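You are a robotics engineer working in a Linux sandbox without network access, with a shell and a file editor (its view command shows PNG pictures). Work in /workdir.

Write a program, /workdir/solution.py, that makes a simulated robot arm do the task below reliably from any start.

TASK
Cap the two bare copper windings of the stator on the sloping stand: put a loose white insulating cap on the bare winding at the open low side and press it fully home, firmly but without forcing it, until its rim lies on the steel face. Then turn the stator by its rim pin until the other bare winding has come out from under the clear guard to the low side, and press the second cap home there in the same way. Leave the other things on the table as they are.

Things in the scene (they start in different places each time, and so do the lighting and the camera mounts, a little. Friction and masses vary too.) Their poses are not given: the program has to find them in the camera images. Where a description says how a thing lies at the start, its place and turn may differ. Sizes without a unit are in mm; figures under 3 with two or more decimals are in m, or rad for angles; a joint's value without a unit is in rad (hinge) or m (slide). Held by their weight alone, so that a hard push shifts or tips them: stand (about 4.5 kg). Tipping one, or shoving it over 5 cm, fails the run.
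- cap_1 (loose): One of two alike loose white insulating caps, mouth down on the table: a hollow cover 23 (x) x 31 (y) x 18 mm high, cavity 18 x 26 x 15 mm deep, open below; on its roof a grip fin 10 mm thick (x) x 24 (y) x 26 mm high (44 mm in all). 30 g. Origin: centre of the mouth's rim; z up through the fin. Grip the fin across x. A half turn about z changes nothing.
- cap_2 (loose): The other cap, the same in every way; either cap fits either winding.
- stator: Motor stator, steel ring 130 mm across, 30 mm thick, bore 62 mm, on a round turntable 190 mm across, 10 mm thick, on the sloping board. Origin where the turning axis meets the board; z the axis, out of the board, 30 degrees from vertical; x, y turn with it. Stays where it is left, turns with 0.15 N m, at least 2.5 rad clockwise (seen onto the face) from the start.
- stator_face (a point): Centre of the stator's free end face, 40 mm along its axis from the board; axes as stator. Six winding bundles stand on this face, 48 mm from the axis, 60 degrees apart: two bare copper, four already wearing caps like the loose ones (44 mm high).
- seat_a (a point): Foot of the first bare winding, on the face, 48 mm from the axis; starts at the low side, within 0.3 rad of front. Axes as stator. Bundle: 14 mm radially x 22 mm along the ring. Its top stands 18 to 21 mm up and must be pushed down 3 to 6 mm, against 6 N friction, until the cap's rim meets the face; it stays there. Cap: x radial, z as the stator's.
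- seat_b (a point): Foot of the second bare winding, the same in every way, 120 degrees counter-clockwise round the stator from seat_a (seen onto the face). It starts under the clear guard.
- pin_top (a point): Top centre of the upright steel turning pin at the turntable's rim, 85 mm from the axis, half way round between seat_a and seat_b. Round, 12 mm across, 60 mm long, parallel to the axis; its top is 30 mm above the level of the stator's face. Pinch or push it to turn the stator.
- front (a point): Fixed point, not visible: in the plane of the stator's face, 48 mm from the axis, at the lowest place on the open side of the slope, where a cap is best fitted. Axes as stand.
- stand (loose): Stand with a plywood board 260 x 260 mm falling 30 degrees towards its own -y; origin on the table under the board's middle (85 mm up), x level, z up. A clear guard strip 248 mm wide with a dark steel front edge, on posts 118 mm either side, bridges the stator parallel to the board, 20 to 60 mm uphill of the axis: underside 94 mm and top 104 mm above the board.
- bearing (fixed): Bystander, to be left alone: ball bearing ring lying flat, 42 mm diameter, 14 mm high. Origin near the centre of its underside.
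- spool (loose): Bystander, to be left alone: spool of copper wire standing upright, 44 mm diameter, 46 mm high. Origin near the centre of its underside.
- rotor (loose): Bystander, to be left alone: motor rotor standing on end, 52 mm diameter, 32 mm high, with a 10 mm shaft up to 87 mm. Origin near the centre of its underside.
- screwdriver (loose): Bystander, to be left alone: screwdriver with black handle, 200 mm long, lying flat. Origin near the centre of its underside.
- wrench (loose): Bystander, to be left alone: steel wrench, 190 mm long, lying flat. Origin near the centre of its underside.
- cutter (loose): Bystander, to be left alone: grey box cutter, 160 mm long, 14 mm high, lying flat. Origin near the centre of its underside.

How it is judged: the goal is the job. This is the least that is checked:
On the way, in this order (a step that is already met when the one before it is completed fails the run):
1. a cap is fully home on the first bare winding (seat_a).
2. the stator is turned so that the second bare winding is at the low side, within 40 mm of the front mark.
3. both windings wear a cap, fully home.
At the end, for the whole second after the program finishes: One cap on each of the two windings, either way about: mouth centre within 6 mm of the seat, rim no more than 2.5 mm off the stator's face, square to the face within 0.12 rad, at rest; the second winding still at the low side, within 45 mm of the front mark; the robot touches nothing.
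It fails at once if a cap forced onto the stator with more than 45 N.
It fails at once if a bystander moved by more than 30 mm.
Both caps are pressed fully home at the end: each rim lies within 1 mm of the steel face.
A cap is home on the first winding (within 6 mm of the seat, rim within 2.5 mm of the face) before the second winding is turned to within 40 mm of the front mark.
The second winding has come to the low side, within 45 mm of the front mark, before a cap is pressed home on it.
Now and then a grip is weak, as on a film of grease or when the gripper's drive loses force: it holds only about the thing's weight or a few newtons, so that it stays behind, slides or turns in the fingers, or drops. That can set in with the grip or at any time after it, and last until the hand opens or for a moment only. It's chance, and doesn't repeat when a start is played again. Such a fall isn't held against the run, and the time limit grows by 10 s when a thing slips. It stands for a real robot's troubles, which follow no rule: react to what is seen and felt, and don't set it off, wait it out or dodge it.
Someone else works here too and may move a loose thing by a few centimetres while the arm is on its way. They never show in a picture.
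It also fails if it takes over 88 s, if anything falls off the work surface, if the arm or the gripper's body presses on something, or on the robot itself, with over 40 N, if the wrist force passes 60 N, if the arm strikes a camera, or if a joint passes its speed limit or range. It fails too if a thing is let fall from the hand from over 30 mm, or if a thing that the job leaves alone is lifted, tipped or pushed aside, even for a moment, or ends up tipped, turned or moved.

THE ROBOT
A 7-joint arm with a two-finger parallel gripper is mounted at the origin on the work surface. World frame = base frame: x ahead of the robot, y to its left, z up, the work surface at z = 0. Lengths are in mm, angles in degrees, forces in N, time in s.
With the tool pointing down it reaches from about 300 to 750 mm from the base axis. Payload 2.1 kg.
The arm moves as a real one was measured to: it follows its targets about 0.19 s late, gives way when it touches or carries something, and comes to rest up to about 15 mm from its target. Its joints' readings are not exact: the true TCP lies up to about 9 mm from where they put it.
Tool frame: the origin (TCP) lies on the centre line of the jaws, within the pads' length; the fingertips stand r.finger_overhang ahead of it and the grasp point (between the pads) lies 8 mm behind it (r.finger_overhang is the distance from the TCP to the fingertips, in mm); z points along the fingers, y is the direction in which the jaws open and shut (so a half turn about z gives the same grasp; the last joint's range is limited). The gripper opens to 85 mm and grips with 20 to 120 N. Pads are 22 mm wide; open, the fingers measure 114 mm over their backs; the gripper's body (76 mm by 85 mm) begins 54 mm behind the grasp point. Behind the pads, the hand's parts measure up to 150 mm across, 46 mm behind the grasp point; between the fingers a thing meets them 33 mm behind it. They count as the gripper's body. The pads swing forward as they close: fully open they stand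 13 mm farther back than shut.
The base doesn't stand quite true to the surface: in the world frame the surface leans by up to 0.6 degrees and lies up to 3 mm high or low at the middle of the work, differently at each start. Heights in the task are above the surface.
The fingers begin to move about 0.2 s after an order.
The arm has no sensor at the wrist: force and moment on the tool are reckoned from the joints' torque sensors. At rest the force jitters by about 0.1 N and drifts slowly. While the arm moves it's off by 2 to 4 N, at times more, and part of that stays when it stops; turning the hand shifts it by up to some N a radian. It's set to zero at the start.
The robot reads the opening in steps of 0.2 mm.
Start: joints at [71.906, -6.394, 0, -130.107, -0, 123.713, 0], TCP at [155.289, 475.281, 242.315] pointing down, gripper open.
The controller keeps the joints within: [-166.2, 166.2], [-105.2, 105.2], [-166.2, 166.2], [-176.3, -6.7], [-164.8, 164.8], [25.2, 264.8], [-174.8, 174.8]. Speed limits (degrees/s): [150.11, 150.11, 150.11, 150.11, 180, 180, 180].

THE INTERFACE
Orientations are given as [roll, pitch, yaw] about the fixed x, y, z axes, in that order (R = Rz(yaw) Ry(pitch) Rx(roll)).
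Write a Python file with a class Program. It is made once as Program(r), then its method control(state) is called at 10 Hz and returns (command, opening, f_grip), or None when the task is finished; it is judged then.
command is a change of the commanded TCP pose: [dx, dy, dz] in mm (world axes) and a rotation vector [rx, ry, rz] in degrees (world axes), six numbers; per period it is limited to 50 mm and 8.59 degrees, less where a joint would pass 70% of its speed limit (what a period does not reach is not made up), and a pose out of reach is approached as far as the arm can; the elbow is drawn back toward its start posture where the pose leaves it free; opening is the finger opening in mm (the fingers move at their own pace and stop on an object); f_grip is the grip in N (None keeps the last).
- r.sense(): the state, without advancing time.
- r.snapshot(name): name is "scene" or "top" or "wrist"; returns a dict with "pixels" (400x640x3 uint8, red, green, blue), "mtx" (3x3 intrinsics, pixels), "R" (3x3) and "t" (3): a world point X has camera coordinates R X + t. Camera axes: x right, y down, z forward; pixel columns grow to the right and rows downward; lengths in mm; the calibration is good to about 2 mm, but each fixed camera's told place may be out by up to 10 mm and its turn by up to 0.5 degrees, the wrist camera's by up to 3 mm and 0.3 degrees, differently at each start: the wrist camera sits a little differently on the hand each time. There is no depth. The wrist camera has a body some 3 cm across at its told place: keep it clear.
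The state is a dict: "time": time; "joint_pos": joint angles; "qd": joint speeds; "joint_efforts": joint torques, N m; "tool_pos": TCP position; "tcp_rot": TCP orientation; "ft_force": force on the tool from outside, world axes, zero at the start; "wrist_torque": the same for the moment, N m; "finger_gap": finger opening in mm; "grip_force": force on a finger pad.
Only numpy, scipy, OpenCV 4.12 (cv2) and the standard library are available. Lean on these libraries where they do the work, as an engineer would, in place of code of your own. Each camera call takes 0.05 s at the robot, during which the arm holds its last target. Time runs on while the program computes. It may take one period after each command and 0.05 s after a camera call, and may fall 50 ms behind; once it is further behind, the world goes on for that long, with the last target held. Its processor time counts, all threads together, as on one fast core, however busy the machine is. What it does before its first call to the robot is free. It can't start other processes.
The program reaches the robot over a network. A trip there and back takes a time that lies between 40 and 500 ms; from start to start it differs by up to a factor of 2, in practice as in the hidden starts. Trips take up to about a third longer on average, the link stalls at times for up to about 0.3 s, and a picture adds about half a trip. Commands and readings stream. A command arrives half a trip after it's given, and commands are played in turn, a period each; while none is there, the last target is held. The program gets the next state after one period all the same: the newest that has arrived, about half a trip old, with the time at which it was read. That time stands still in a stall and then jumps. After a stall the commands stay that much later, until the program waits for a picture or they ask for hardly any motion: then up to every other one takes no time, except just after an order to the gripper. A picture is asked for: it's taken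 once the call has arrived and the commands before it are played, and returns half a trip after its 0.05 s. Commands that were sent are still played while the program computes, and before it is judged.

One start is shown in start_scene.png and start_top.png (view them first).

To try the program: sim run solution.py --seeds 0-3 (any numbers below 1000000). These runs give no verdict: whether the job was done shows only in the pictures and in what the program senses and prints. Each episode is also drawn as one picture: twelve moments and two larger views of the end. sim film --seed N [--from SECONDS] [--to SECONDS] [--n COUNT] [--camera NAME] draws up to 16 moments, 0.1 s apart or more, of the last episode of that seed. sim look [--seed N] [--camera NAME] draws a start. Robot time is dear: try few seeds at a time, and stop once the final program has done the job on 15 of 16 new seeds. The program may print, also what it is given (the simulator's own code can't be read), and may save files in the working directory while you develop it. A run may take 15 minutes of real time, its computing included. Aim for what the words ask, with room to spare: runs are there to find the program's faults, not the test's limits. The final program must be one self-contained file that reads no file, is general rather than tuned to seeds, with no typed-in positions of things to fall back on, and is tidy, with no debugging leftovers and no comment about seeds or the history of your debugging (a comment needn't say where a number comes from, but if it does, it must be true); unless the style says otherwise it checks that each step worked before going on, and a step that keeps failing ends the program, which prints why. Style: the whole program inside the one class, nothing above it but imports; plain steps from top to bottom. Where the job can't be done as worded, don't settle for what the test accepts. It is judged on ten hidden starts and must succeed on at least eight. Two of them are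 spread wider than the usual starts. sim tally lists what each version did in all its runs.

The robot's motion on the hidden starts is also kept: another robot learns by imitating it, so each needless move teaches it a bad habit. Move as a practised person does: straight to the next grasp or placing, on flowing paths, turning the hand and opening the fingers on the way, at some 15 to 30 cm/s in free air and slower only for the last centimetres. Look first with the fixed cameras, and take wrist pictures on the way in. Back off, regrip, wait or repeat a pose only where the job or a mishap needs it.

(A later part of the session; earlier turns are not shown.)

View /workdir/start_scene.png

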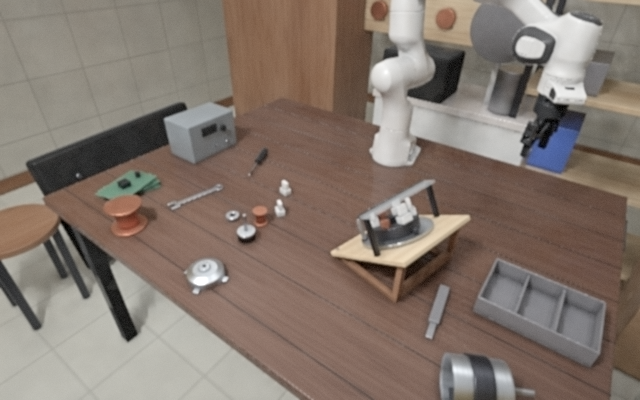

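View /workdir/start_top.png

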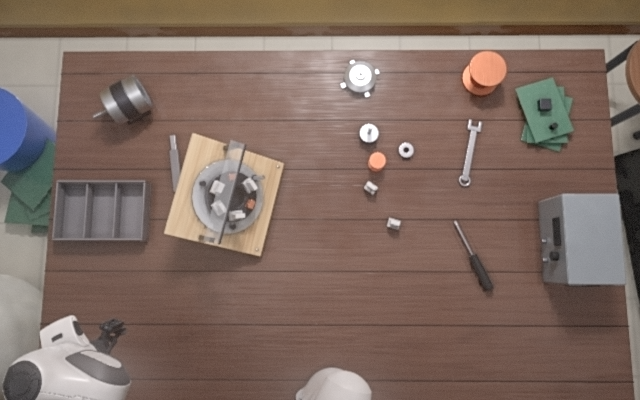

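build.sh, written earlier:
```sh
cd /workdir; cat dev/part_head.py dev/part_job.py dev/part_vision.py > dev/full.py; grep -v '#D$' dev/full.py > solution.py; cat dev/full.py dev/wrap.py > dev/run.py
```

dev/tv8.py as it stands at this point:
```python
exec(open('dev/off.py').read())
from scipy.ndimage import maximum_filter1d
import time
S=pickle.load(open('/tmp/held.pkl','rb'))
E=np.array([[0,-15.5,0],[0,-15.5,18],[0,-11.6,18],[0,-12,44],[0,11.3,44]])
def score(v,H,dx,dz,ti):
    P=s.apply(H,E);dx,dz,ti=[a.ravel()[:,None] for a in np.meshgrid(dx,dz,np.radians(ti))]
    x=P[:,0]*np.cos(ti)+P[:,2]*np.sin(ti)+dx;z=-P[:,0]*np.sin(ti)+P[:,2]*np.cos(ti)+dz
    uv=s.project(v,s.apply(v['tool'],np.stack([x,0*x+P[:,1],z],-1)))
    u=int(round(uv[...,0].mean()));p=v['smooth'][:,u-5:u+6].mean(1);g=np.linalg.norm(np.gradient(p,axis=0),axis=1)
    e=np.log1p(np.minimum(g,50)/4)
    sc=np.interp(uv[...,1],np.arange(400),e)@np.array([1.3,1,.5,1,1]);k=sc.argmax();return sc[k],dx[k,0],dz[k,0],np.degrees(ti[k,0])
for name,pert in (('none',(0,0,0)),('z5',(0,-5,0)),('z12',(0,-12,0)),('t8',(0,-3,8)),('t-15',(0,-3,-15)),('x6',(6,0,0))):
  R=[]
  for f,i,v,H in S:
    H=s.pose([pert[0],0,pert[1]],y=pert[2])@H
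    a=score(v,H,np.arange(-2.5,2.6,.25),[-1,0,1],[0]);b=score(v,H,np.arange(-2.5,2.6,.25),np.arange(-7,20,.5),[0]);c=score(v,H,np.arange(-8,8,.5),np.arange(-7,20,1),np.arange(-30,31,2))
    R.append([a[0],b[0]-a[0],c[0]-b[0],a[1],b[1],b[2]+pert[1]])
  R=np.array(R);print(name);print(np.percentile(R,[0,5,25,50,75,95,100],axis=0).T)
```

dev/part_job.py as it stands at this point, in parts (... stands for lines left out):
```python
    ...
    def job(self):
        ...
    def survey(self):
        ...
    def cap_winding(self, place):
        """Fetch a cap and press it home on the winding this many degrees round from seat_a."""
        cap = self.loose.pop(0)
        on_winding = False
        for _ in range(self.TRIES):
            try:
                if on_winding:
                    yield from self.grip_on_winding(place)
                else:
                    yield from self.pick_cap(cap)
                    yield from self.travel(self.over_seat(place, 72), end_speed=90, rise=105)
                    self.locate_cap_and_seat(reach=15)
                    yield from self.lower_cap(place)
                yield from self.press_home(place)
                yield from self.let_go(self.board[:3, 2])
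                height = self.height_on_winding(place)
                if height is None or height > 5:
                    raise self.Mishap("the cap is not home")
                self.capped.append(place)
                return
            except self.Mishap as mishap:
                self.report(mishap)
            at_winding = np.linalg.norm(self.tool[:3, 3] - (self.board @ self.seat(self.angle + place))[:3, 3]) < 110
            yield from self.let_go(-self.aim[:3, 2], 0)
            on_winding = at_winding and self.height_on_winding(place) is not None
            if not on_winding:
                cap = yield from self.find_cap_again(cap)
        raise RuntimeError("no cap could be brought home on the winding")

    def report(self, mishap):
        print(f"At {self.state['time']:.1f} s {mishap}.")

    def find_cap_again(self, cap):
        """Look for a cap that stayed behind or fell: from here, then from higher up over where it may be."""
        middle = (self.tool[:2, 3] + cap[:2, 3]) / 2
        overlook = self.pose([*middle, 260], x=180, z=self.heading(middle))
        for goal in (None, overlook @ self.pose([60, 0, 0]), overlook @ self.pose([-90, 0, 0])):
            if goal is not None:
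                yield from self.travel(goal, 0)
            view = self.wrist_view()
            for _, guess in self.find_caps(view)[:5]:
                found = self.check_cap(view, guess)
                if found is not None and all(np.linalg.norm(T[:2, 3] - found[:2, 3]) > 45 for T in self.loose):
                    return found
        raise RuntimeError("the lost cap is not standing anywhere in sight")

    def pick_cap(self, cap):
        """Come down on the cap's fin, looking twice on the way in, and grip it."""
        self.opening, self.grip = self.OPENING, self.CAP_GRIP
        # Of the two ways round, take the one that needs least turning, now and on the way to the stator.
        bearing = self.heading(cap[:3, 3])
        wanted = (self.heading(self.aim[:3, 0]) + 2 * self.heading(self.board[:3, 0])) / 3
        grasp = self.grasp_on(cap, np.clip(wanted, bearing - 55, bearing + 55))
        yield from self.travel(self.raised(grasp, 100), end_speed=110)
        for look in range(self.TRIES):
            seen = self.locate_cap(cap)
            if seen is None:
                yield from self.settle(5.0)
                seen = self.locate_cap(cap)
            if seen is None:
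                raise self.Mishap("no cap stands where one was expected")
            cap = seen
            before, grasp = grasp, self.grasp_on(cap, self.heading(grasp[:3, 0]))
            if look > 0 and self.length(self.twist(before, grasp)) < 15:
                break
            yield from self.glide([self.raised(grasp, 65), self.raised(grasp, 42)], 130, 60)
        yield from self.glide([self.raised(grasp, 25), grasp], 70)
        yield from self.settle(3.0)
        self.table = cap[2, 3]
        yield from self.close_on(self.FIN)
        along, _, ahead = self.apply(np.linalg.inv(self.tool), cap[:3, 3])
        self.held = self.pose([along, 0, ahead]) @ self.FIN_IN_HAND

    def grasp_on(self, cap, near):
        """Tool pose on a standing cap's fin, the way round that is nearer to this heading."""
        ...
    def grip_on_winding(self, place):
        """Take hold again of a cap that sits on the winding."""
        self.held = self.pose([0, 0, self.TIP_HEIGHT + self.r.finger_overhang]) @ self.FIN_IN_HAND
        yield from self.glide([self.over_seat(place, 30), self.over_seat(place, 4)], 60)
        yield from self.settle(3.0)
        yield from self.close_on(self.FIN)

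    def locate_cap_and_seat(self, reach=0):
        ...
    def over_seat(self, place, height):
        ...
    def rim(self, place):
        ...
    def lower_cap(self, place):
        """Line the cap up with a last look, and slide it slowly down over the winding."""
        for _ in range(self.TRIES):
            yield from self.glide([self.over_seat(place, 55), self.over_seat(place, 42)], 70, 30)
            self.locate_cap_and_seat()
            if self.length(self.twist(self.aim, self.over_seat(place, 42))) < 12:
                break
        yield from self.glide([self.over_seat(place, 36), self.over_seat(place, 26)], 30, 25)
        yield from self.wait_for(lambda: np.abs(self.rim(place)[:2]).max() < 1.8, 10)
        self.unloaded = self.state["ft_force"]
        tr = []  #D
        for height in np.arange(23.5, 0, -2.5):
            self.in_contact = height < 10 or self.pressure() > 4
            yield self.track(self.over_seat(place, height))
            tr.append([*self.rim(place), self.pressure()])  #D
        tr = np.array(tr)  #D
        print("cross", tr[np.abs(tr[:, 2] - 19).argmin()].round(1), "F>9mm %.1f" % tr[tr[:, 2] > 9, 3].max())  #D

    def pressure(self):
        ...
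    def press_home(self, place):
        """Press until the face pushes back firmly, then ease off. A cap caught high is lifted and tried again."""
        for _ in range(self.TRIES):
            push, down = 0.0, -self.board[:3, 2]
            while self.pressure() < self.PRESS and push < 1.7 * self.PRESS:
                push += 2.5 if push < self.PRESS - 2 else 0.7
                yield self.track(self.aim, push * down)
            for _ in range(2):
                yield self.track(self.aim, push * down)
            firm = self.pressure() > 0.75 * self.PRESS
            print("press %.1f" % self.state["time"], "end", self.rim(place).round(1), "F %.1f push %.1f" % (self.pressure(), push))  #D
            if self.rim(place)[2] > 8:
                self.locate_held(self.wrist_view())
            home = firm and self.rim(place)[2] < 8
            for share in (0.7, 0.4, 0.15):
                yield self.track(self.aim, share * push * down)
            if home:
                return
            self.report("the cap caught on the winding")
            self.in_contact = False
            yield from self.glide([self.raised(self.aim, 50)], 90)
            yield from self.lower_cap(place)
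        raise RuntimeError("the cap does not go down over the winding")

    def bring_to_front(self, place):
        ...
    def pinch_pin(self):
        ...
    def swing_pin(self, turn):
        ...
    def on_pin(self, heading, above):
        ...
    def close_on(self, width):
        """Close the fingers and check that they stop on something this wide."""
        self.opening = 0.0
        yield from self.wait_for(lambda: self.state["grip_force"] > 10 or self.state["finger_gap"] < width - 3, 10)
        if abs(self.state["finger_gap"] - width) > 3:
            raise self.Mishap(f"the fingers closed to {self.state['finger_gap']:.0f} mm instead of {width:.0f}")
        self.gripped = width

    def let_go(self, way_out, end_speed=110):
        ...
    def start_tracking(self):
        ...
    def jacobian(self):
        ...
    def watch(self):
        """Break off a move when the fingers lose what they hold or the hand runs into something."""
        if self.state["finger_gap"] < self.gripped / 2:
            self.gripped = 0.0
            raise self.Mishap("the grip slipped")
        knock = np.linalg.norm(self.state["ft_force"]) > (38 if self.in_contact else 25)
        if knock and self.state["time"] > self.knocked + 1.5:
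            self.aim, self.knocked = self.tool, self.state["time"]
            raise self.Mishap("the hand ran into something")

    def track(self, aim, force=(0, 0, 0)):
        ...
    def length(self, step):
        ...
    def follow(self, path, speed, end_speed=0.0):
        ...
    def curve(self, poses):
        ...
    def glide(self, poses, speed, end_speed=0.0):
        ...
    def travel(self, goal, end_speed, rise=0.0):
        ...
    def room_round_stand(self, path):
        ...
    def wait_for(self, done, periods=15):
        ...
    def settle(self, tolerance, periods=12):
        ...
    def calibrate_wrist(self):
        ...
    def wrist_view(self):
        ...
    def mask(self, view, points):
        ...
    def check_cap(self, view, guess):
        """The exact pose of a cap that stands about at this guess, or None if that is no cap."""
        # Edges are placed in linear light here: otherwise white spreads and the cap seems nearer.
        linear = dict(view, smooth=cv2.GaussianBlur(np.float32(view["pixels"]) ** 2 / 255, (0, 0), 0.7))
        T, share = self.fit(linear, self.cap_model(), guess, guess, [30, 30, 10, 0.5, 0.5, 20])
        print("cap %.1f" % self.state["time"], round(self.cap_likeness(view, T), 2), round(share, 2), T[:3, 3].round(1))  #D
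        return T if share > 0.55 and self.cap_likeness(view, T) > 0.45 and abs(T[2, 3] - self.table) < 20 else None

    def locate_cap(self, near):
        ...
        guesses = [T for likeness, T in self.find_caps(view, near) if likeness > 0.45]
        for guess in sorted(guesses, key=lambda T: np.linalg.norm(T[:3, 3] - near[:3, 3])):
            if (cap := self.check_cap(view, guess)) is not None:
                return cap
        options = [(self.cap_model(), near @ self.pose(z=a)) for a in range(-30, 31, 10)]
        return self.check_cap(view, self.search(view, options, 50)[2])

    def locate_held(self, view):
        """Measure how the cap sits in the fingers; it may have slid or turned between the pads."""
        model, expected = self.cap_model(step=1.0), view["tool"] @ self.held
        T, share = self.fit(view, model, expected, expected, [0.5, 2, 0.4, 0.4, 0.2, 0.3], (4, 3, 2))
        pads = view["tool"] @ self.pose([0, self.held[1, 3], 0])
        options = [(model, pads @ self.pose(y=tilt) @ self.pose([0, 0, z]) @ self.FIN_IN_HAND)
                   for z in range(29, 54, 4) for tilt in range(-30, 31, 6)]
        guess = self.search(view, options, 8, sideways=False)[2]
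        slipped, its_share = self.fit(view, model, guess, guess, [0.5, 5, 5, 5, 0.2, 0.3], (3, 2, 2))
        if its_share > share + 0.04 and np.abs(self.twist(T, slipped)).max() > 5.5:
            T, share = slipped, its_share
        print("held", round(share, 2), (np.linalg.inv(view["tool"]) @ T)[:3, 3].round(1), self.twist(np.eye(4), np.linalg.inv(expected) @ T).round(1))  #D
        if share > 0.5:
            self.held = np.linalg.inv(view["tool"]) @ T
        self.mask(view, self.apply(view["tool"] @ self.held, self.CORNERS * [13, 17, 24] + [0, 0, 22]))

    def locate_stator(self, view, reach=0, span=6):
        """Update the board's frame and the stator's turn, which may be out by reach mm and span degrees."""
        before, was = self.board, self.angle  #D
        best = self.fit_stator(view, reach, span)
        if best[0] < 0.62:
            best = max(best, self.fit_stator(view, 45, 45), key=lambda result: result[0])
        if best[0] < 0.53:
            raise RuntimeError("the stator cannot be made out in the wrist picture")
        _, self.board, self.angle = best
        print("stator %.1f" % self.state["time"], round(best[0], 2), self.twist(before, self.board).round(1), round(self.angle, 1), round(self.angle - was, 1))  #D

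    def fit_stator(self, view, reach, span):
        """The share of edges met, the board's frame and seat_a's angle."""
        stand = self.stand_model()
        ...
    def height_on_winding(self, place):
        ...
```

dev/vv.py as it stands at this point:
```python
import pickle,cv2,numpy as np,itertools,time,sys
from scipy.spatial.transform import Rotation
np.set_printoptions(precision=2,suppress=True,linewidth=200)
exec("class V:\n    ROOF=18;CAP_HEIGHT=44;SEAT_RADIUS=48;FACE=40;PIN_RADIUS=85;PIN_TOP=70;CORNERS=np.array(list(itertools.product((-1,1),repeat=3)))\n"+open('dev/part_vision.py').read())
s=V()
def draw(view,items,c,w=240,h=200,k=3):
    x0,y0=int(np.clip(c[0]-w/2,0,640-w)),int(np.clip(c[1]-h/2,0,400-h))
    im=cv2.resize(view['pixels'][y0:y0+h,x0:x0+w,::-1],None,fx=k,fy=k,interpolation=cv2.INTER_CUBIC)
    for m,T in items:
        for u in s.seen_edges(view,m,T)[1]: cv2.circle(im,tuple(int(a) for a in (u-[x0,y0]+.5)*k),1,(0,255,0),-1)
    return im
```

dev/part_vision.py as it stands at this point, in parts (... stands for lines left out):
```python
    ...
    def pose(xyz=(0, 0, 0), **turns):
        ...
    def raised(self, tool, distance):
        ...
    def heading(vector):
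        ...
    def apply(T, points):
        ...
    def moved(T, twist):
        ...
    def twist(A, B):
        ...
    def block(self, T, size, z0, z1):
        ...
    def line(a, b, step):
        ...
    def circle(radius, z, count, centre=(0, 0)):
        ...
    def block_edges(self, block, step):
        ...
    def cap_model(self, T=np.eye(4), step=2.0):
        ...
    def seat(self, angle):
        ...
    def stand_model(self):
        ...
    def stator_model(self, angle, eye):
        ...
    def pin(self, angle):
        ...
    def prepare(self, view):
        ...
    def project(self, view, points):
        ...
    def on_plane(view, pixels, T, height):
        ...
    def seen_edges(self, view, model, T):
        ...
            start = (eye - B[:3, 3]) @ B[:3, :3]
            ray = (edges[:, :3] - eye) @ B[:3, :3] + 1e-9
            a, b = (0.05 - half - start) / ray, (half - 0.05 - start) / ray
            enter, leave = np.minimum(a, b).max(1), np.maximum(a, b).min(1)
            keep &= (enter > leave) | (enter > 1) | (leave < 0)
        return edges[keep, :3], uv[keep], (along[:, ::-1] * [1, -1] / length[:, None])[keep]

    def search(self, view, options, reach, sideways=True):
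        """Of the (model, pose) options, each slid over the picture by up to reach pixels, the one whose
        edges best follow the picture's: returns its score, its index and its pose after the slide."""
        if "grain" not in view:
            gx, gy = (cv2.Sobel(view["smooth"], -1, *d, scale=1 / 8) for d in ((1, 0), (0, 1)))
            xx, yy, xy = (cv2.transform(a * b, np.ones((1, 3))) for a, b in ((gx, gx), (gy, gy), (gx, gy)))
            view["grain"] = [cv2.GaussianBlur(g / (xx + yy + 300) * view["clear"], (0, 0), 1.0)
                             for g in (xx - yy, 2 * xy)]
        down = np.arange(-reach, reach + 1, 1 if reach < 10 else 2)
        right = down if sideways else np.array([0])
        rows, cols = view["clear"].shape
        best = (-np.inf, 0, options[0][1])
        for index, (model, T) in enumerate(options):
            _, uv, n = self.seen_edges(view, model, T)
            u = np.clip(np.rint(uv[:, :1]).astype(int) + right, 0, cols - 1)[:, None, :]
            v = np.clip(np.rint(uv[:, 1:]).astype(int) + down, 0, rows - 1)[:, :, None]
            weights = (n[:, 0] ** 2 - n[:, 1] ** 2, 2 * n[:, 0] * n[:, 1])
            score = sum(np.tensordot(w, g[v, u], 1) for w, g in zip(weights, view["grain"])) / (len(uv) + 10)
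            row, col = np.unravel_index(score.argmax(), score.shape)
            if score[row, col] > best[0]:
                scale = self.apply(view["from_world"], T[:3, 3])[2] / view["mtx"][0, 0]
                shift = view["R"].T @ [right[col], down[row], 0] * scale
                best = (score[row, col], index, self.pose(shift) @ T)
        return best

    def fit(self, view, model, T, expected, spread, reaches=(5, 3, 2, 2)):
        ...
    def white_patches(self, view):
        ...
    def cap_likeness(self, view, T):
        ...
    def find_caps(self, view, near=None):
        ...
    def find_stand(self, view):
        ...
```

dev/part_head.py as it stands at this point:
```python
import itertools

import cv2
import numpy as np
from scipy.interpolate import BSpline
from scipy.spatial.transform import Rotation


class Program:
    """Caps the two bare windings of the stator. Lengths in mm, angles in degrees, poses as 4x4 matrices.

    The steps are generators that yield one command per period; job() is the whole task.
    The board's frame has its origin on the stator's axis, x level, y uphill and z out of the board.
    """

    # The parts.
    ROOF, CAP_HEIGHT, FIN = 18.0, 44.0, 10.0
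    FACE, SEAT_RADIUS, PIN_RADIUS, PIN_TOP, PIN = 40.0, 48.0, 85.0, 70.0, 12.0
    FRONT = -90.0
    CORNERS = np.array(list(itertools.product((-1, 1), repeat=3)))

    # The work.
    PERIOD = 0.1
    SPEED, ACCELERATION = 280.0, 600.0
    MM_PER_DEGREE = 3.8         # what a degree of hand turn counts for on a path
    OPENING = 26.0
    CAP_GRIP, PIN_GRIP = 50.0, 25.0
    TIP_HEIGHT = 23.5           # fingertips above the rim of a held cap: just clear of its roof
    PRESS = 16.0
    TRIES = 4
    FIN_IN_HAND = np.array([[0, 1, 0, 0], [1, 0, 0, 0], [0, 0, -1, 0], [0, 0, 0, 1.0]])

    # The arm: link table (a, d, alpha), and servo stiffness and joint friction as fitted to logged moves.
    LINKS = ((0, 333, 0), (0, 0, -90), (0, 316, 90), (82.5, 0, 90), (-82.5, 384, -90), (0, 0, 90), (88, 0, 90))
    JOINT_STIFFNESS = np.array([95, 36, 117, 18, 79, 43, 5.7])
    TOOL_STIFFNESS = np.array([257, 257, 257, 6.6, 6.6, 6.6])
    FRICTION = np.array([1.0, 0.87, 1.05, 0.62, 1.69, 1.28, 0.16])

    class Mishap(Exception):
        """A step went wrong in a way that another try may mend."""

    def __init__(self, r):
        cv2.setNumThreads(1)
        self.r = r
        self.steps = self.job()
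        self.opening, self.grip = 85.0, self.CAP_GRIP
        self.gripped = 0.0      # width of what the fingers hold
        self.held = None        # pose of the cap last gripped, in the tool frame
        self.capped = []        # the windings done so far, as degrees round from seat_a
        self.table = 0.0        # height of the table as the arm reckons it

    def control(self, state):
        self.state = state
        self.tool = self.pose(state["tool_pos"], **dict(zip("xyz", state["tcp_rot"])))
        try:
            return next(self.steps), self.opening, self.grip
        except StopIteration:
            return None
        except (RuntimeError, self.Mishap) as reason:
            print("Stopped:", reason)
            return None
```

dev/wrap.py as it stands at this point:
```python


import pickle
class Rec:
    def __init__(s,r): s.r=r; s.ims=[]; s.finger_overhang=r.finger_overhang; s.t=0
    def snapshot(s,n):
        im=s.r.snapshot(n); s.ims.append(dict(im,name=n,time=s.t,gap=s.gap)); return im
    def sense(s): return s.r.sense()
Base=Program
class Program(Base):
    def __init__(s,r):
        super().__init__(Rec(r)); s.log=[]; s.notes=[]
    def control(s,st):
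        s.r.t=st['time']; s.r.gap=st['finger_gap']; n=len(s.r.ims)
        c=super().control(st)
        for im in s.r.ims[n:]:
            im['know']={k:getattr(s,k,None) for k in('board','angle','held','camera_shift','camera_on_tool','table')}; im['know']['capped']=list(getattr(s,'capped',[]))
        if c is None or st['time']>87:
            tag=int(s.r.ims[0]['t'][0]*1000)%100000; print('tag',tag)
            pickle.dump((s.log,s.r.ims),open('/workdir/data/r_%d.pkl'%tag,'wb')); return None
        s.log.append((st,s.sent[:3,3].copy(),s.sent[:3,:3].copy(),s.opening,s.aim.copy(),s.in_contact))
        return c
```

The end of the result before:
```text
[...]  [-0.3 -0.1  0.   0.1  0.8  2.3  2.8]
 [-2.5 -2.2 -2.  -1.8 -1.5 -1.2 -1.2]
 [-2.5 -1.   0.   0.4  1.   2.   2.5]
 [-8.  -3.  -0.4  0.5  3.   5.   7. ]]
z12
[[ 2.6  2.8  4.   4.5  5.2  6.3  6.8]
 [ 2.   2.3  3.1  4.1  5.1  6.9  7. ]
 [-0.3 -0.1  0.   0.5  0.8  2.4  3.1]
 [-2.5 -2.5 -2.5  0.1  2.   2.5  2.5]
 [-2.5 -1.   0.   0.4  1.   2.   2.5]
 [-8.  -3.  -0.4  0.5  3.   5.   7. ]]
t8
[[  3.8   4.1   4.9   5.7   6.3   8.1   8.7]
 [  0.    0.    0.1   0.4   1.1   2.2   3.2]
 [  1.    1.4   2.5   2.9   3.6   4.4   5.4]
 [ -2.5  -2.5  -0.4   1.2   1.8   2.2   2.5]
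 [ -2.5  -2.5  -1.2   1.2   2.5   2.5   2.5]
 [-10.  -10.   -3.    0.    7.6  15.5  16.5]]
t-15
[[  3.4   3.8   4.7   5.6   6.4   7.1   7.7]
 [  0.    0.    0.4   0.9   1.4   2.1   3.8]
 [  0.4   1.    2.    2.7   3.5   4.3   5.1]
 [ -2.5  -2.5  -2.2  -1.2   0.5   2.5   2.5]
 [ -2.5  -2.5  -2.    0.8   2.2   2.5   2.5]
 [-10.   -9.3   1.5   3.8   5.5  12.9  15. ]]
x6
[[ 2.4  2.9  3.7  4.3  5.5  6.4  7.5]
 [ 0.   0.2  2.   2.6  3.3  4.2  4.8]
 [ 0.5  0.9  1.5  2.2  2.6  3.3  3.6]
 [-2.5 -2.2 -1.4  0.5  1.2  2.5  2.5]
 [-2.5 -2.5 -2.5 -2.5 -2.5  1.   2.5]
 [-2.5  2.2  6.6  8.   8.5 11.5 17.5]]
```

```bash
cd /workdir; python3 - <<'E'
s=open('dev/tv8.py').read()
s=s.replace("  R=np.array(R);print(name);print(np.percentile(R,[0,5,25,50,75,95,100],axis=0).T)","  R=np.array(R);b=R[:,0]+R[:,1];print(name,[np.percentile(R[:,2]-k*(b-8),[0,10,25,50,75,95,100]) for k in (0.3,.6,1)])").replace("('x6',(6,0,0))","('t20',(0,-6,20)),('x6',(6,0,0))")
exec(s)
E
```

```text
none [array([-1.1, -0.7, -0.4, -0.1,  0.7,  2.5,  3.2]), array([-1.9, -1.4, -0.9, -0.5,  0.8,  2.8,  3.3]), array([-3.1, -2.4, -1.5, -0.9,  0.8,  3.1,  4.2])]
z5 [array([-1.1, -0.6, -0.4, -0. ,  0.7,  2.3,  3. ]), array([-1.9, -1.3, -0.9, -0.4,  0.7,  2.8,  3.3]), array([-3.1, -2.2, -1.4, -0.9,  0.5,  3.1,  4.1])]
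z12 [array([-1. , -0.7, -0.3,  0.2,  0.6,  2.6,  3.3]), array([-1.9, -1.4, -0.8, -0.2,  0.7,  2.7,  4.1]), array([-3.1, -2.3, -1.4, -0.7,  0.8,  3.1,  5.1])]
t8 [array([0.7, 2. , 2.8, 3.4, 4.3, 5.2, 6.3]), array([0.4, 2.3, 3.1, 4. , 4.9, 6.2, 7.3]), array([0.1, 2.3, 3.5, 4.5, 5.6, 7.1, 8.5])]
t-15 [array([0.3, 1.9, 2.3, 3.2, 3.9, 5.3, 5.8]), array([0.1, 2. , 2.6, 3.7, 4.5, 6.3, 6.7]), array([-0.1,  2.2,  2.9,  4.3,  5.4,  7.5,  8. ])]
t20 [array([1.7, 2.2, 2.8, 4. , 4.8, 5.5, 5.8]), array([1.9, 2.4, 3.2, 4.7, 5.7, 6.6, 6.8]), array([2.1, 2.6, 3.6, 5.7, 6.7, 7.8, 8.1])]
x6 [array([0.3, 0.9, 1.5, 2.4, 3.2, 3.6, 4.2]), array([0.1, 0.8, 1.6, 2.8, 3.7, 4.3, 4.8]), array([-0.2,  0.6,  1.4,  3.2,  4.5,  5.4,  5.7])]
```

```bash
cd /workdir; python3 - <<'E'
s=open('dev/part_job.py').read()
def rep(a,b,new):
    global s
    i=s.index(a);j=s.index(b,i) if b else len(s);s=s[:i]+new+s[j:]
rep("    def locate_held","    def locate_stator",'''    def locate_held(self, view):
        """Measure how the cap sits between the pads, from the five of its edges that cross the gap in the
        picture. It is taken to have slid down or turned only if that explains them much better."""
        edges = self.apply(self.held, [[0, -15.5, 0], [0, -15.5, 18], [0, -11.6, 18], [0, -12, 44], [0, 11.3, 44]])
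        column = round(self.project(view, self.apply(view["tool"], edges))[:, 0].mean())
        strip = view["smooth"][:, column - 5:column + 6].mean(1)
        evidence = np.log1p(np.minimum(np.linalg.norm(np.gradient(strip, axis=0), axis=1), 50) / 4)

        def best(along, down, tilts=(0,)):
            shifts = np.array(list(itertools.product(along, [0], down)))
            tilted = np.array([self.apply(self.pose(y=tilt), edges) for tilt in tilts])
            rows = self.project(view, self.apply(view["tool"], tilted[:, None] + shifts[:, None]))[..., 1]
            score = (np.interp(rows, np.arange(len(evidence)), evidence) @ [1.3, 1, 0.5, 1, 1]).max(0)
            return score.max(), shifts[score.argmax()]

        along, down = np.arange(-2.5, 2.6, 0.25), np.arange(29, 56, 0.5) - self.held[2, 3]
        (still, shift), (slid, slide) = best(along, [0]), best(along, down)
        turned, _ = best(np.arange(-8, 8, 0.5), down[::2], range(-30, 31, 2))
        print("held %.1f %.1f D %.1f" % (still, slid - still, turned - slid - 0.6 * (slid - 8)), shift, slide.round(1), self.held[:3, 3].round(1))  #D
        if turned - slid > 3.6 + 0.6 * (slid - 8):
            raise self.Mishap("the cap has turned in the fingers")
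        self.held = self.pose(slide if slid > still + 2.1 else shift) @ self.held
        self.mask(view, self.apply(view["tool"] @ self.held, self.CORNERS * [13, 17, 24] + [0, 0, 22]))

''')
rep("            at_winding = ","        raise RuntimeError(\"no cap could",'''            if self.gripped:
                yield from self.put_back(cap)
            seat = self.board @ self.seat(self.angle + place)
            at_winding = np.linalg.norm(self.tool[:3, 3] - seat[:3, 3]) < 110
            yield from self.let_go(-self.aim[:3, 2], 0)
            on_winding = at_winding and self.height_on_winding(place) is not None
            if not on_winding:
                cap = yield from self.find_cap_again(cap)
''')
s=s.replace("                    yield from self.pick_cap(cap)\n","                    cap = yield from self.pick_cap(cap)\n")
s=s.replace("@ self.FIN_IN_HAND\n\n    def grasp_on","@ self.FIN_IN_HAND\n        return cap\n\n    def grasp_on").replace("looking twice on the way in, and grip it.","looking twice on the way in, and grip it. Returns where it stood.")
s=s.replace("    def find_cap_again",'''    def put_back(self, cap):
        """Stand a badly held cap where it came from, feeling for the table."""
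        self.in_contact = False
        grasp = self.grasp_on(cap, self.heading(self.aim[:3, 0]) / 2)
        yield from self.travel(self.raised(grasp, 105), end_speed=110, rise=60)
        yield from self.glide([self.raised(grasp, 30)], 110, 30)
        unloaded = self.state["ft_force"][2]
        for height in range(27, -16, -3):
            if self.state["ft_force"][2] > unloaded + 4:
                break
            yield self.track(self.raised(grasp, height))

    def find_cap_again''')
s=s.replace('''        for _ in range(self.TRIES):
            push, down''','''        for second_try in (False, True):
            push, down''')
s=s.replace('''            self.report("the cap caught on the winding")
''','''            if second_try:
                raise self.Mishap("the cap does not go down over the winding")
            self.report("the cap caught on the winding")
''').replace('''        raise RuntimeError("the cap does not go down over the winding")\n''','')
s=s.replace('''        yield from self.wait_for(lambda: self.state["grip_force"] > 10 or self.state["finger_gap"] < width - 3, 10)
''','''        yield from self.wait_for(lambda: self.state["finger_gap"] < width + (1 if self.state["grip_force"] else -3), 10)
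''')
s=s.replace('''        return T if share > 0.55 and self.cap_likeness(view, T) > 0.45 and abs(T[2, 3] - self.table) < 20 else None''','''        return T if share > 0.55 and share + self.cap_likeness(view, T) > 1.35 else None''')
open('dev/part_job.py','w').write(s)
s=open('dev/part_vision.py').read()
s=s.replace("reach, sideways=True)","reach)").replace("        down = np.arange(-reach, reach + 1, 1 if reach < 10 else 2)\n        right = down if sideways else np.array([0])\n","        slides = np.arange(-reach, reach + 1, 1 if reach < 10 else 2)\n")
s=s.replace("+ right, 0, cols","+ slides, 0, cols").replace("+ down, 0, rows","+ slides, 0, rows").replace("[right[col], down[row], 0]","[slides[col], slides[row], 0]")
open('dev/part_vision.py','w').write(s)
s=open('dev/part_head.py').read()
s=s.replace("TIP_HEIGHT = 23.5 ","TIP_HEIGHT = 25.5 ");open('dev/part_head.py','w').write(s)
E
cat > dev/inject.py <<'E'


Logged=Program
class Program(Logged):
    """Dev only: loosens the fingers at set times after the n-th grip, or falsifies the seat."""
    PLAN=None
    def control(s,st):
        if not hasattr(s,'n'): s.n=0;s.was=0;s.t0=0;s.k=0;s.bad=0
        c=super().control(st)
        if c is None: return c
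        if s.gripped and not s.was: s.n+=1;s.k=0
        s.was=s.gripped;s.k+=1
        for n,k0,k1,op in s.PLAN:
            if s.n==n and k0<=s.k<k1 and s.gripped and op: return c[0],op,c[2]
        return c
    def lower_cap(s,place):
        s.low=getattr(s,'low',0)+1
        yield from super().lower_cap(place)
    def locate_cap_and_seat(s,reach=0):
        super().locate_cap_and_seat(reach)
        for n,dx,dy,op in s.PLAN:
            if not op and not reach and s.low==n: s.board=s.board@s.pose([dx,dy,0])
E
cat > dev/inj.sh <<'E'
cd /workdir; cat dev/run.py dev/inject.py | sed "s/PLAN=None/PLAN=$2/" > dev/inj_$1.py; sim run dev/inj_$1.py --seeds $1 2>&1 | cut -c1-250 | grep -v -e calib
E
sh dev/build.sh; sh dev/inj.sh 105 "[(1,0,4,18),(3,12,16,30),(1,0,6,0),(3,7,0,0),(4,7,0,0)]"; sh dev/inj.sh 102 "[(1,14,18,18)]"
```

```text
seed 105: ran (60.18 s, 0.11 s of it while the program computed)
  peaks (forces smoothed over 0.04 s; joint_speed as a share of its limit): {'wrist_N': 22.33, 'joint_speed': 0.51}; upsets: ['cap_1 was moved 29 mm at 3.2 s']
  printed:
    cap 3.7 0.91 0.75 [540.1 -70.5  -0.9]
    cap 4.4 0.91 0.91 [539.2 -69.8  -1. ]
    At 6.5 s the grip slipped.
    cap 7.6 0.85 0.74 [542.7 -71.4   1.2]
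    cap 8.5 0.91 0.9 [ 5.44e+02 -7.03e+01 -1.00e-01]
    cap 9.1 0.91 0.88 [543.9 -69.2  -0.7]
    held 7.6 0.1 D 0.5 [-0.75  0.    0.  ] [-1.5  0.  -1.3] [-1.8  0.  35.8]
    stator 12.7 0.8 [ -9.3 -20.9  -5.2  -0.7   0.2   0.9] -96.2 -2.2
    held 7.6 0.1 D 2.1 [0. 0. 0.] [1.  0.  2.2] [-2.5  0.  35.8]
    stator 13.5 0.78 [-0.5 -0.2  0.1 -0.1  0.1 -0. ] -96.1 0.1
    cross [ 1.7  0.8 18.6  3.3] F>9mm 4.8
    press 15.8 end [ 1.3  2.  11.8] F 21.0 push 12.5
    held 7.5 1.2 D -0.4 [0.5 0.  0. ] [-1.   0.  -2.8] [-2.5  0.  35.8]
    At 16.2 s the cap caught on the winding.
    held 6.6 0.2 D 1.6 [-0.5  0.   0. ] [0.5 0.  2.2] [-2.   0.  35.8]
    stator 17.1 0.75 [ 0.1 -5.3 -2.4 -0.  -0.   0.1] -95.8 0.3
    cross [-3.7 -0.2 19.1 -0.3] F>9mm 1.3
    press 20.2 end [ 1.3 -1.3 -2.2] F 17.5 push 16.4
    stator 21.4 0.81 [-0.2 -0.1  1.1 -0.1 -0.1  0.1] -95.5 0.3
    home? [ 2.1 -0.8  0.2] 0.83
    stator 23.8 0.78 [ 1.  -1.9 -3.5  0.  -0.1  0. ] -95.5 0.0
    stator 29.4 0.77 [-1.3  3.   5.1 -0.1  0.2 -0.3] -202.3 2.9
    cap 31.6 0.85 0.74 [ 624.3 -272.2    3.1]
    cap 32.2 0.81 0.81 [ 623.4 -271.     1.4]
    held 7.4 0.2 D 1.2 [0.25 0.   0.  ] [-1.8  0.  -5.6] [-2.8  0.  39.1]
    stator 36.2 0.76 [ 0.6 -1.3 -3.5  0.1 -0.   0.2] -202.6 -0.3
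    held 6.6 -0.1 D 2.6 [0. 0. 0.] [0.2 0.  0.4] [-2.6  0.  39.1]
    stator 36.8 0.79 [-0.2  0.1  0.8  0.1 -0.1  0.1] -202.4 0.2
    cross [ 0.3  1.6 18.4  5.4] F>9mm 6.9
    press 39.1 end [ 0.4  2.8 13.8] F 20.5 push 10.0
    held 6.2 0.0 D 1.6 [-0.25  0.    0.  ] [-0.2  0.   0.4] [-2.6  0.  39.1]
    At 39.5 s the cap caught on the winding.
    held 6.7 0.1 D 2.7 [0.25 0.   0.  ] [0.8 0.  0.9] [-2.8  0.  39.1]
    stator 40.4 0.71 [-7.  -0.4  0.2 -0.1  0.   0. ] -202.0 0.4
    cross [-2.3  0.4 19.2  0.5] F>9mm 8.7
    press 43.0 end [-2.5  0.1 13.3] F 22.5 push 10.0
    held 6.1 0.7 D 1.6 [-0.5  0.   0. ] [-1.2  0.  -3.1] [-2.6  0.  39.1]
    At 43.5 s the cap does not go down over the winding.
    cap 48.9 0.68 0.84 [ 622.3 -272.6    1.1]
    cap 49.8 0.85 0.95 [ 622.2 -273.9    2.2]
    cap 50.4 0.75 0.85 [ 6.223e+02 -2.729e+02  3.000e-01]
    held 8.6 0.3 D -0.5 [1.75 0.   0.  ] [ 0.8  0.  -1.9] [-1.5  0.  33.4]
    stator 54.2 0.75 [-6.9  0.1 -0.5  0.  -0.  -0.1] -201.8 0.3
    held 7.9 0.1 D 0.0 [0. 0. 0.] [-0.5  0.  -0.9] [ 0.3  0.  33.4]
    stator 54.7 0.81 [-0.2  0.3  0.6  0.1 -0.   0.1] -201.4 0.4
    cross [ 0.8 -0.3 20.   0.1] F>9mm 0.6
    press 57.5 end [ 0.5 -1.7 -1.1] F 17.7 push 17.1
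    stator 58.7 0.69 [-0.1 -0.1  0.7 -0.1 -0.1 -0. ] -201.4 0.0
    home? [ 2.1 -0.8 -0.1] 0.89
    Both caps are home.
    tag 55953
seed 105 drawn, picture: /workdir/pics/film_36_105.png
1 run
seed 102: ran (9.33 s, 0.2 s of it while the program computed)
  peaks (forces smoothed over 0.04 s; joint_speed as a share of its limit): {'wrist_N': 1.37, 'joint_speed': 0.24}; upsets: ['cap_1 was moved 26 mm at 3.4 s']
  printed:
    cap 3.6 0.92 0.85 [ 591.7 -114.6   -2.5]
    cap 4.4 0.94 0.87 [ 591.  -113.2   -2.8]
    held 6.2 0.0 D 6.4 [-1.75  0.    0.  ] [-2.5  0.  -1.3] [-1.9  0.  36.3]
    At 7.6 s the cap has turned in the fingers.
    Stopped: the grip slipped
    tag 5749
seed 102 drawn, picture: /workdir/pics/film_37_102.png
1 run
```

```bash
cd /workdir; python3 - <<'E'
s=open('dev/part_job.py').read()
def rep(a,b,new):
    global s
    i=s.index(a);j=s.index(b,i) if b else len(s);s=s[:i]+new+s[j:]
rep("        cap = self.loose.pop(0)","    def report",'''        cap = self.loose.pop(0)
        for attempt in range(self.TRIES):
            try:
                if attempt > 0 and (yield from self.back_off(cap, place)):
                    yield from self.grip_on_winding(place)
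                else:
                    if attempt > 0:
                        cap = yield from self.find_cap_again(cap)
                    cap = yield from self.pick_cap(cap)
                    yield from self.travel(self.over_seat(place, 72), end_speed=90, rise=105)
                    self.locate_cap_and_seat(reach=15)
                    yield from self.lower_cap(place)
                yield from self.press_home(place)
                yield from self.let_go(self.board[:3, 2])
                height = self.height_on_winding(place)
                if height is not None and height < 5:
                    self.capped.append(place)
                    return
                self.report("the cap is not home")
            except self.Mishap as mishap:
                self.report(mishap)
        raise RuntimeError("no cap could be brought home on the winding")

    def back_off(self, cap, place):
        """Empty the hand and draw back after a mishap. True if the cap is then on the winding."""
        if self.gripped:
            yield from self.put_back(cap)
        seat = self.board @ self.seat(self.angle + place)
        at_winding = np.linalg.norm(self.tool[:3, 3] - seat[:3, 3]) < 110
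        yield from self.let_go(-self.aim[:3, 2], 0)
        return at_winding and self.height_on_winding(place) is not None

''')
s=s.replace('''if self.state["finger_gap"] < self.gripped / 2:''','''if self.gripped and abs(self.state["finger_gap"] - self.gripped) > 5:''')
open('dev/part_job.py','w').write(s)
E
sh dev/build.sh; sh dev/inj.sh 102 "[(1,7,11,18)]"; sh dev/inj.sh 101 "[(1,12,16,18)]"; sh dev/inj.sh 100 "[(1,5,9,18)]";  sh dev/inj.sh 104 "[(1,18,22,18)]"; python3 - <<'E'
import pickle,cv2,numpy as np
o=[]
for t in (5749,92924,84262,16869):
    log,ims=pickle.load(open('/workdir/data/r_%d.pkl'%t,'rb'));k=[i for i in ims if i['name']=='wrist'][3:7]
    k=[i['pixels'][...,::-1] for i in k];k=(k+k[-1:]*3)[:3];o.append(np.hstack(k))
cv2.imwrite('/workdir/pics/m.png',np.vstack(o))
E
```

View /workdir/pics/m.png

```text
seed 102: ran (11.75 s, 0.32 s of it while the program computed)
  peaks (forces smoothed over 0.04 s; joint_speed as a share of its limit): {'wrist_N': 1.69, 'joint_speed': 0.29}; upsets: ['cap_1 was moved 26 mm at 3.4 s']
  printed:
    cap 3.6 0.92 0.85 [ 591.8 -114.6   -2.6]
    cap 4.3 0.94 0.94 [ 591.3 -113.    -4. ]
    At 6.8 s the grip slipped.
    cap 7.4 0.71 0.37 [ 524.6 -103.4    8. ]
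    cap 7.4 0.55 0.88 [ 567.2 -209.4   -8.9]
    cap 7.4 0.51 0.25 [ 524.8 -226.4    3.5]
    cap 7.4 0.32 0.0 [674.5 -82.8  -6.5]
    cap 7.4 0.08 0.22 [554.  432.7  -2. ]
    cap 8.8 0.73 0.58 [ 526.8 -105.7    2.6]
    cap 8.8 0.66 0.34 [ 708.  -201.2   -5.4]
    cap 8.8 0.52 0.71 [ 568.3 -210.6   -6.4]
    cap 8.8 0.4 0.36 [ 529.5 -224.2    2.7]
    cap 10.2 0.67 0.44 [ 527.9 -234.9   -7.6]
    cap 10.2 0.67 0.43 [ 531.1 -102.5   -3.4]
    cap 10.2 0.41 0.22 [ 546.2 -156.    -5.4]
    cap 10.2 0.36 0.42 [631.  251.6   2.1]
    cap 10.2 0.32 0.79 [ 568.6 -206.3   -3. ]
    Stopped: the lost cap is not standing anywhere in sight
    tag 5749
seed 102 drawn, picture: /workdir/pics/film_38_102.png
1 run
seed 101: ran (12.39 s, 0.25 s of it while the program computed)
  peaks (forces smoothed over 0.04 s; joint_speed as a share of its limit): {'wrist_N': 2.46, 'joint_speed': 0.53}
  printed:
    cap 3.6 0.87 0.93 [458.4 -25.6  -4.1]
    cap 4.3 0.87 0.88 [457.7 -25.   -4.6]
    At 7.6 s the grip slipped.
    cap 8.2 0.6 0.47 [ 655.1 -113.4   -2.4]
    cap 8.2 0.57 0.56 [ 704.7 -199.1   -6.7]
    cap 8.2 0.57 0.39 [ 596.6 -153.2    7.5]
    cap 8.2 0.55 0.44 [ 661.5 -132.9  -12. ]
    cap 8.2 0.43 0.34 [722.6 275.6  -0.8]
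    cap 9.5 0.67 0.56 [ 613.1 -153.1   -4.1]
    cap 9.5 0.56 0.56 [ 668.7 -132.6   -4. ]
    cap 9.5 0.43 0.55 [ 667.1 -112.1  -14.7]
    cap 10.9 0.89 0.79 [ 524.5 -210.    -6.4]
    cap 10.9 0.37 0.0 [698.6 245.1  -5.9]
    cap 10.9 0.35 0.0 [699.6 239.   -5.9]
    cap 10.9 0.29 0.0 [ 592.4 -161.2   -5.8]
    Stopped: the lost cap is not standing anywhere in sight
    tag 92924
seed 101 drawn, picture: /workdir/pics/film_39_101.png
1 run
seed 100: ran (10.93 s, 0.16 s of it while the program computed)
  peaks (forces smoothed over 0.04 s; joint_speed as a share of its limit): {'wrist_N': 2.05, 'joint_speed': 0.29}
  printed:
    cap 3.4 0.95 0.78 [501.5 -79.9   4.5]
    cap 4.0 0.96 0.89 [502.7 -78.3  -3.5]
    At 6.2 s the grip slipped.
    cap 6.8 0.95 0.76 [ 424.7 -164.9   -1.9]
    cap 6.8 0.65 0.38 [567.2 -25.1  -4.8]
    cap 6.8 0.57 0.31 [ 598.5 -229.7   -2.9]
    cap 6.8 0.18 0.26 [741.2 -41.6  -1.6]
    cap 6.8 0.08 0.36 [694.2 381.8  -6.7]
    cap 8.1 0.94 0.89 [ 426.6 -166.    -3.3]
    cap 8.1 0.73 0.48 [ 606.9 -235.7   -9.5]
    cap 8.1 0.74 0.36 [573.8 -34.1   1.8]
    cap 9.5 0.98 0.91 [ 426.9 -163.8   -2.5]
    Stopped: the lost cap is not standing anywhere in sight
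    tag 84262
seed 100 drawn, picture: /workdir/pics/film_40_100.png
1 run
seed 104: ran (19.62 s, 0.39 s of it while the program computed)
  peaks (forces smoothed over 0.04 s; joint_speed as a share of its limit): {'wrist_N': 1.5, 'joint_speed': 0.3}
  printed:
    cap 3.0 0.93 0.73 [532.8  11.8  -1.4]
    cap 3.7 0.96 0.9 [532.3  12.   -2.4]
    held 8.3 0.1 D -0.1 [1. 0. 0.] [ 0.8  0.  -0.8] [-2.9  0.  35.3]
    stator 6.7 0.79 [ 14.9 -13.3  -6.   -0.3   0.1  -0.1] -96.5 1.5
    held 4.2 0.8 D 3.0 [0.75 0.   0.  ] [-2.5  0.   6.7] [-1.9  0.  35.3]
    stator 7.2 0.75 [-0.2  0.5  0.2 -0.2 -0.   0. ] -96.4 0.1
    At 7.2 s the grip slipped.
    stator 7.9 0.75 [ 0.  -0.6 -0.6 -0.  -0.  -0.1] -96.5 -0.0
    home? [3.4 0.6 1. ] 0.37
    cap 7.9 0.67 0.41 [597.9  54.2  -2.2]
    cap 7.9 0.57 0.0 [661.  -97.2  -4.4]
    cap 7.9 0.4 0.33 [487.6 141.9  -1.8]
    cap 7.9 0.31 0.29 [738.6 126.5  -2.2]
    cap 7.9 0.29 0.27 [540.6 526.7  -6.2]
    cap 9.5 0.89 0.66 [667.3 -97.7  -1. ]
    cap 9.5 0.77 0.7 [603.3  43.6  -4.9]
    cap 10.5 0.66 0.33 [603.8  55.3 -12.2]
    cap 10.5 0.76 0.49 [601.8  46.6  -3.2]
    cap 10.7 0.59 0.38 [599.   56.2  -3.8]
    cap 10.7 0.75 0.45 [601.7  47.2  -2. ]
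    At 10.7 s no cap stands where one was expected.
    cap 11.5 0.87 0.63 [666.  -94.8  -0.8]
    cap 11.5 0.61 0.57 [601.7  51.2   1.6]
    cap 11.5 0.39 0.44 [489.  142.2  -1.2]
    cap 11.5 0.31 0.41 [ 540.2 -189.9   -3.2]
    cap 11.5 0.31 0.0 [715.3 105.6  -3.5]
    cap 12.8 0.86 0.73 [ 6.668e+02 -9.790e+01 -1.000e-01]
    cap 12.8 0.79 0.76 [602.2  43.    1.7]
    cap 13.8 0.66 0.4 [601.9  55.4  -4.3]
    cap 13.8 0.76 0.64 [601.6  46.4  -1.3]
    cap 14.4 0.57 0.3 [602.4  55.8 -16.7]
    cap 14.4 0.71 0.39 [601.   47.9   0.9]
    cap 14.6 0.6 0.35 [599.   57.2  -2.2]
    cap 14.6 0.71 0.39 [ 6.012e+02  4.810e+01 -1.000e-01]
    At 14.6 s no cap stands where one was expected.
    stator 15.4 0.67 [-0.4  1.5  2.6  0.1 -0.   0.3] -96.3 0.2
    home? [4.3 0.1 5.1] 0.22
    cap 15.4 0.6 0.34 [599.5  51.6  -7.3]
    cap 15.4 0.53 0.85 [ 677.4 -103.7   -3.9]
    cap 15.4 0.32 0.41 [ 537.9 -196.6   -7.9]
    cap 15.4 0.32 0.32 [486.1 142.   -9.9]
    cap 16.9 0.86 0.69 [666.6 -97.4   1. ]
    cap 16.9 0.78 0.8 [602.1  43.1   2. ]
    cap 17.9 0.65 0.38 [602.2  55.1  -5.9]
    cap 17.9 0.76 0.56 [601.2  46.4   1.3]
    cap 18.1 0.57 0.34 [599.8  56.2  -5.8]
    cap 18.1 0.73 0.46 [600.4  47.1   3.3]
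    At 18.1 s no cap stands where one was expected.
    Stopped: no cap could be brought home on the winding
    tag 16869
seed 104 drawn, picture: /workdir/pics/film_41_104.png
1 run
```

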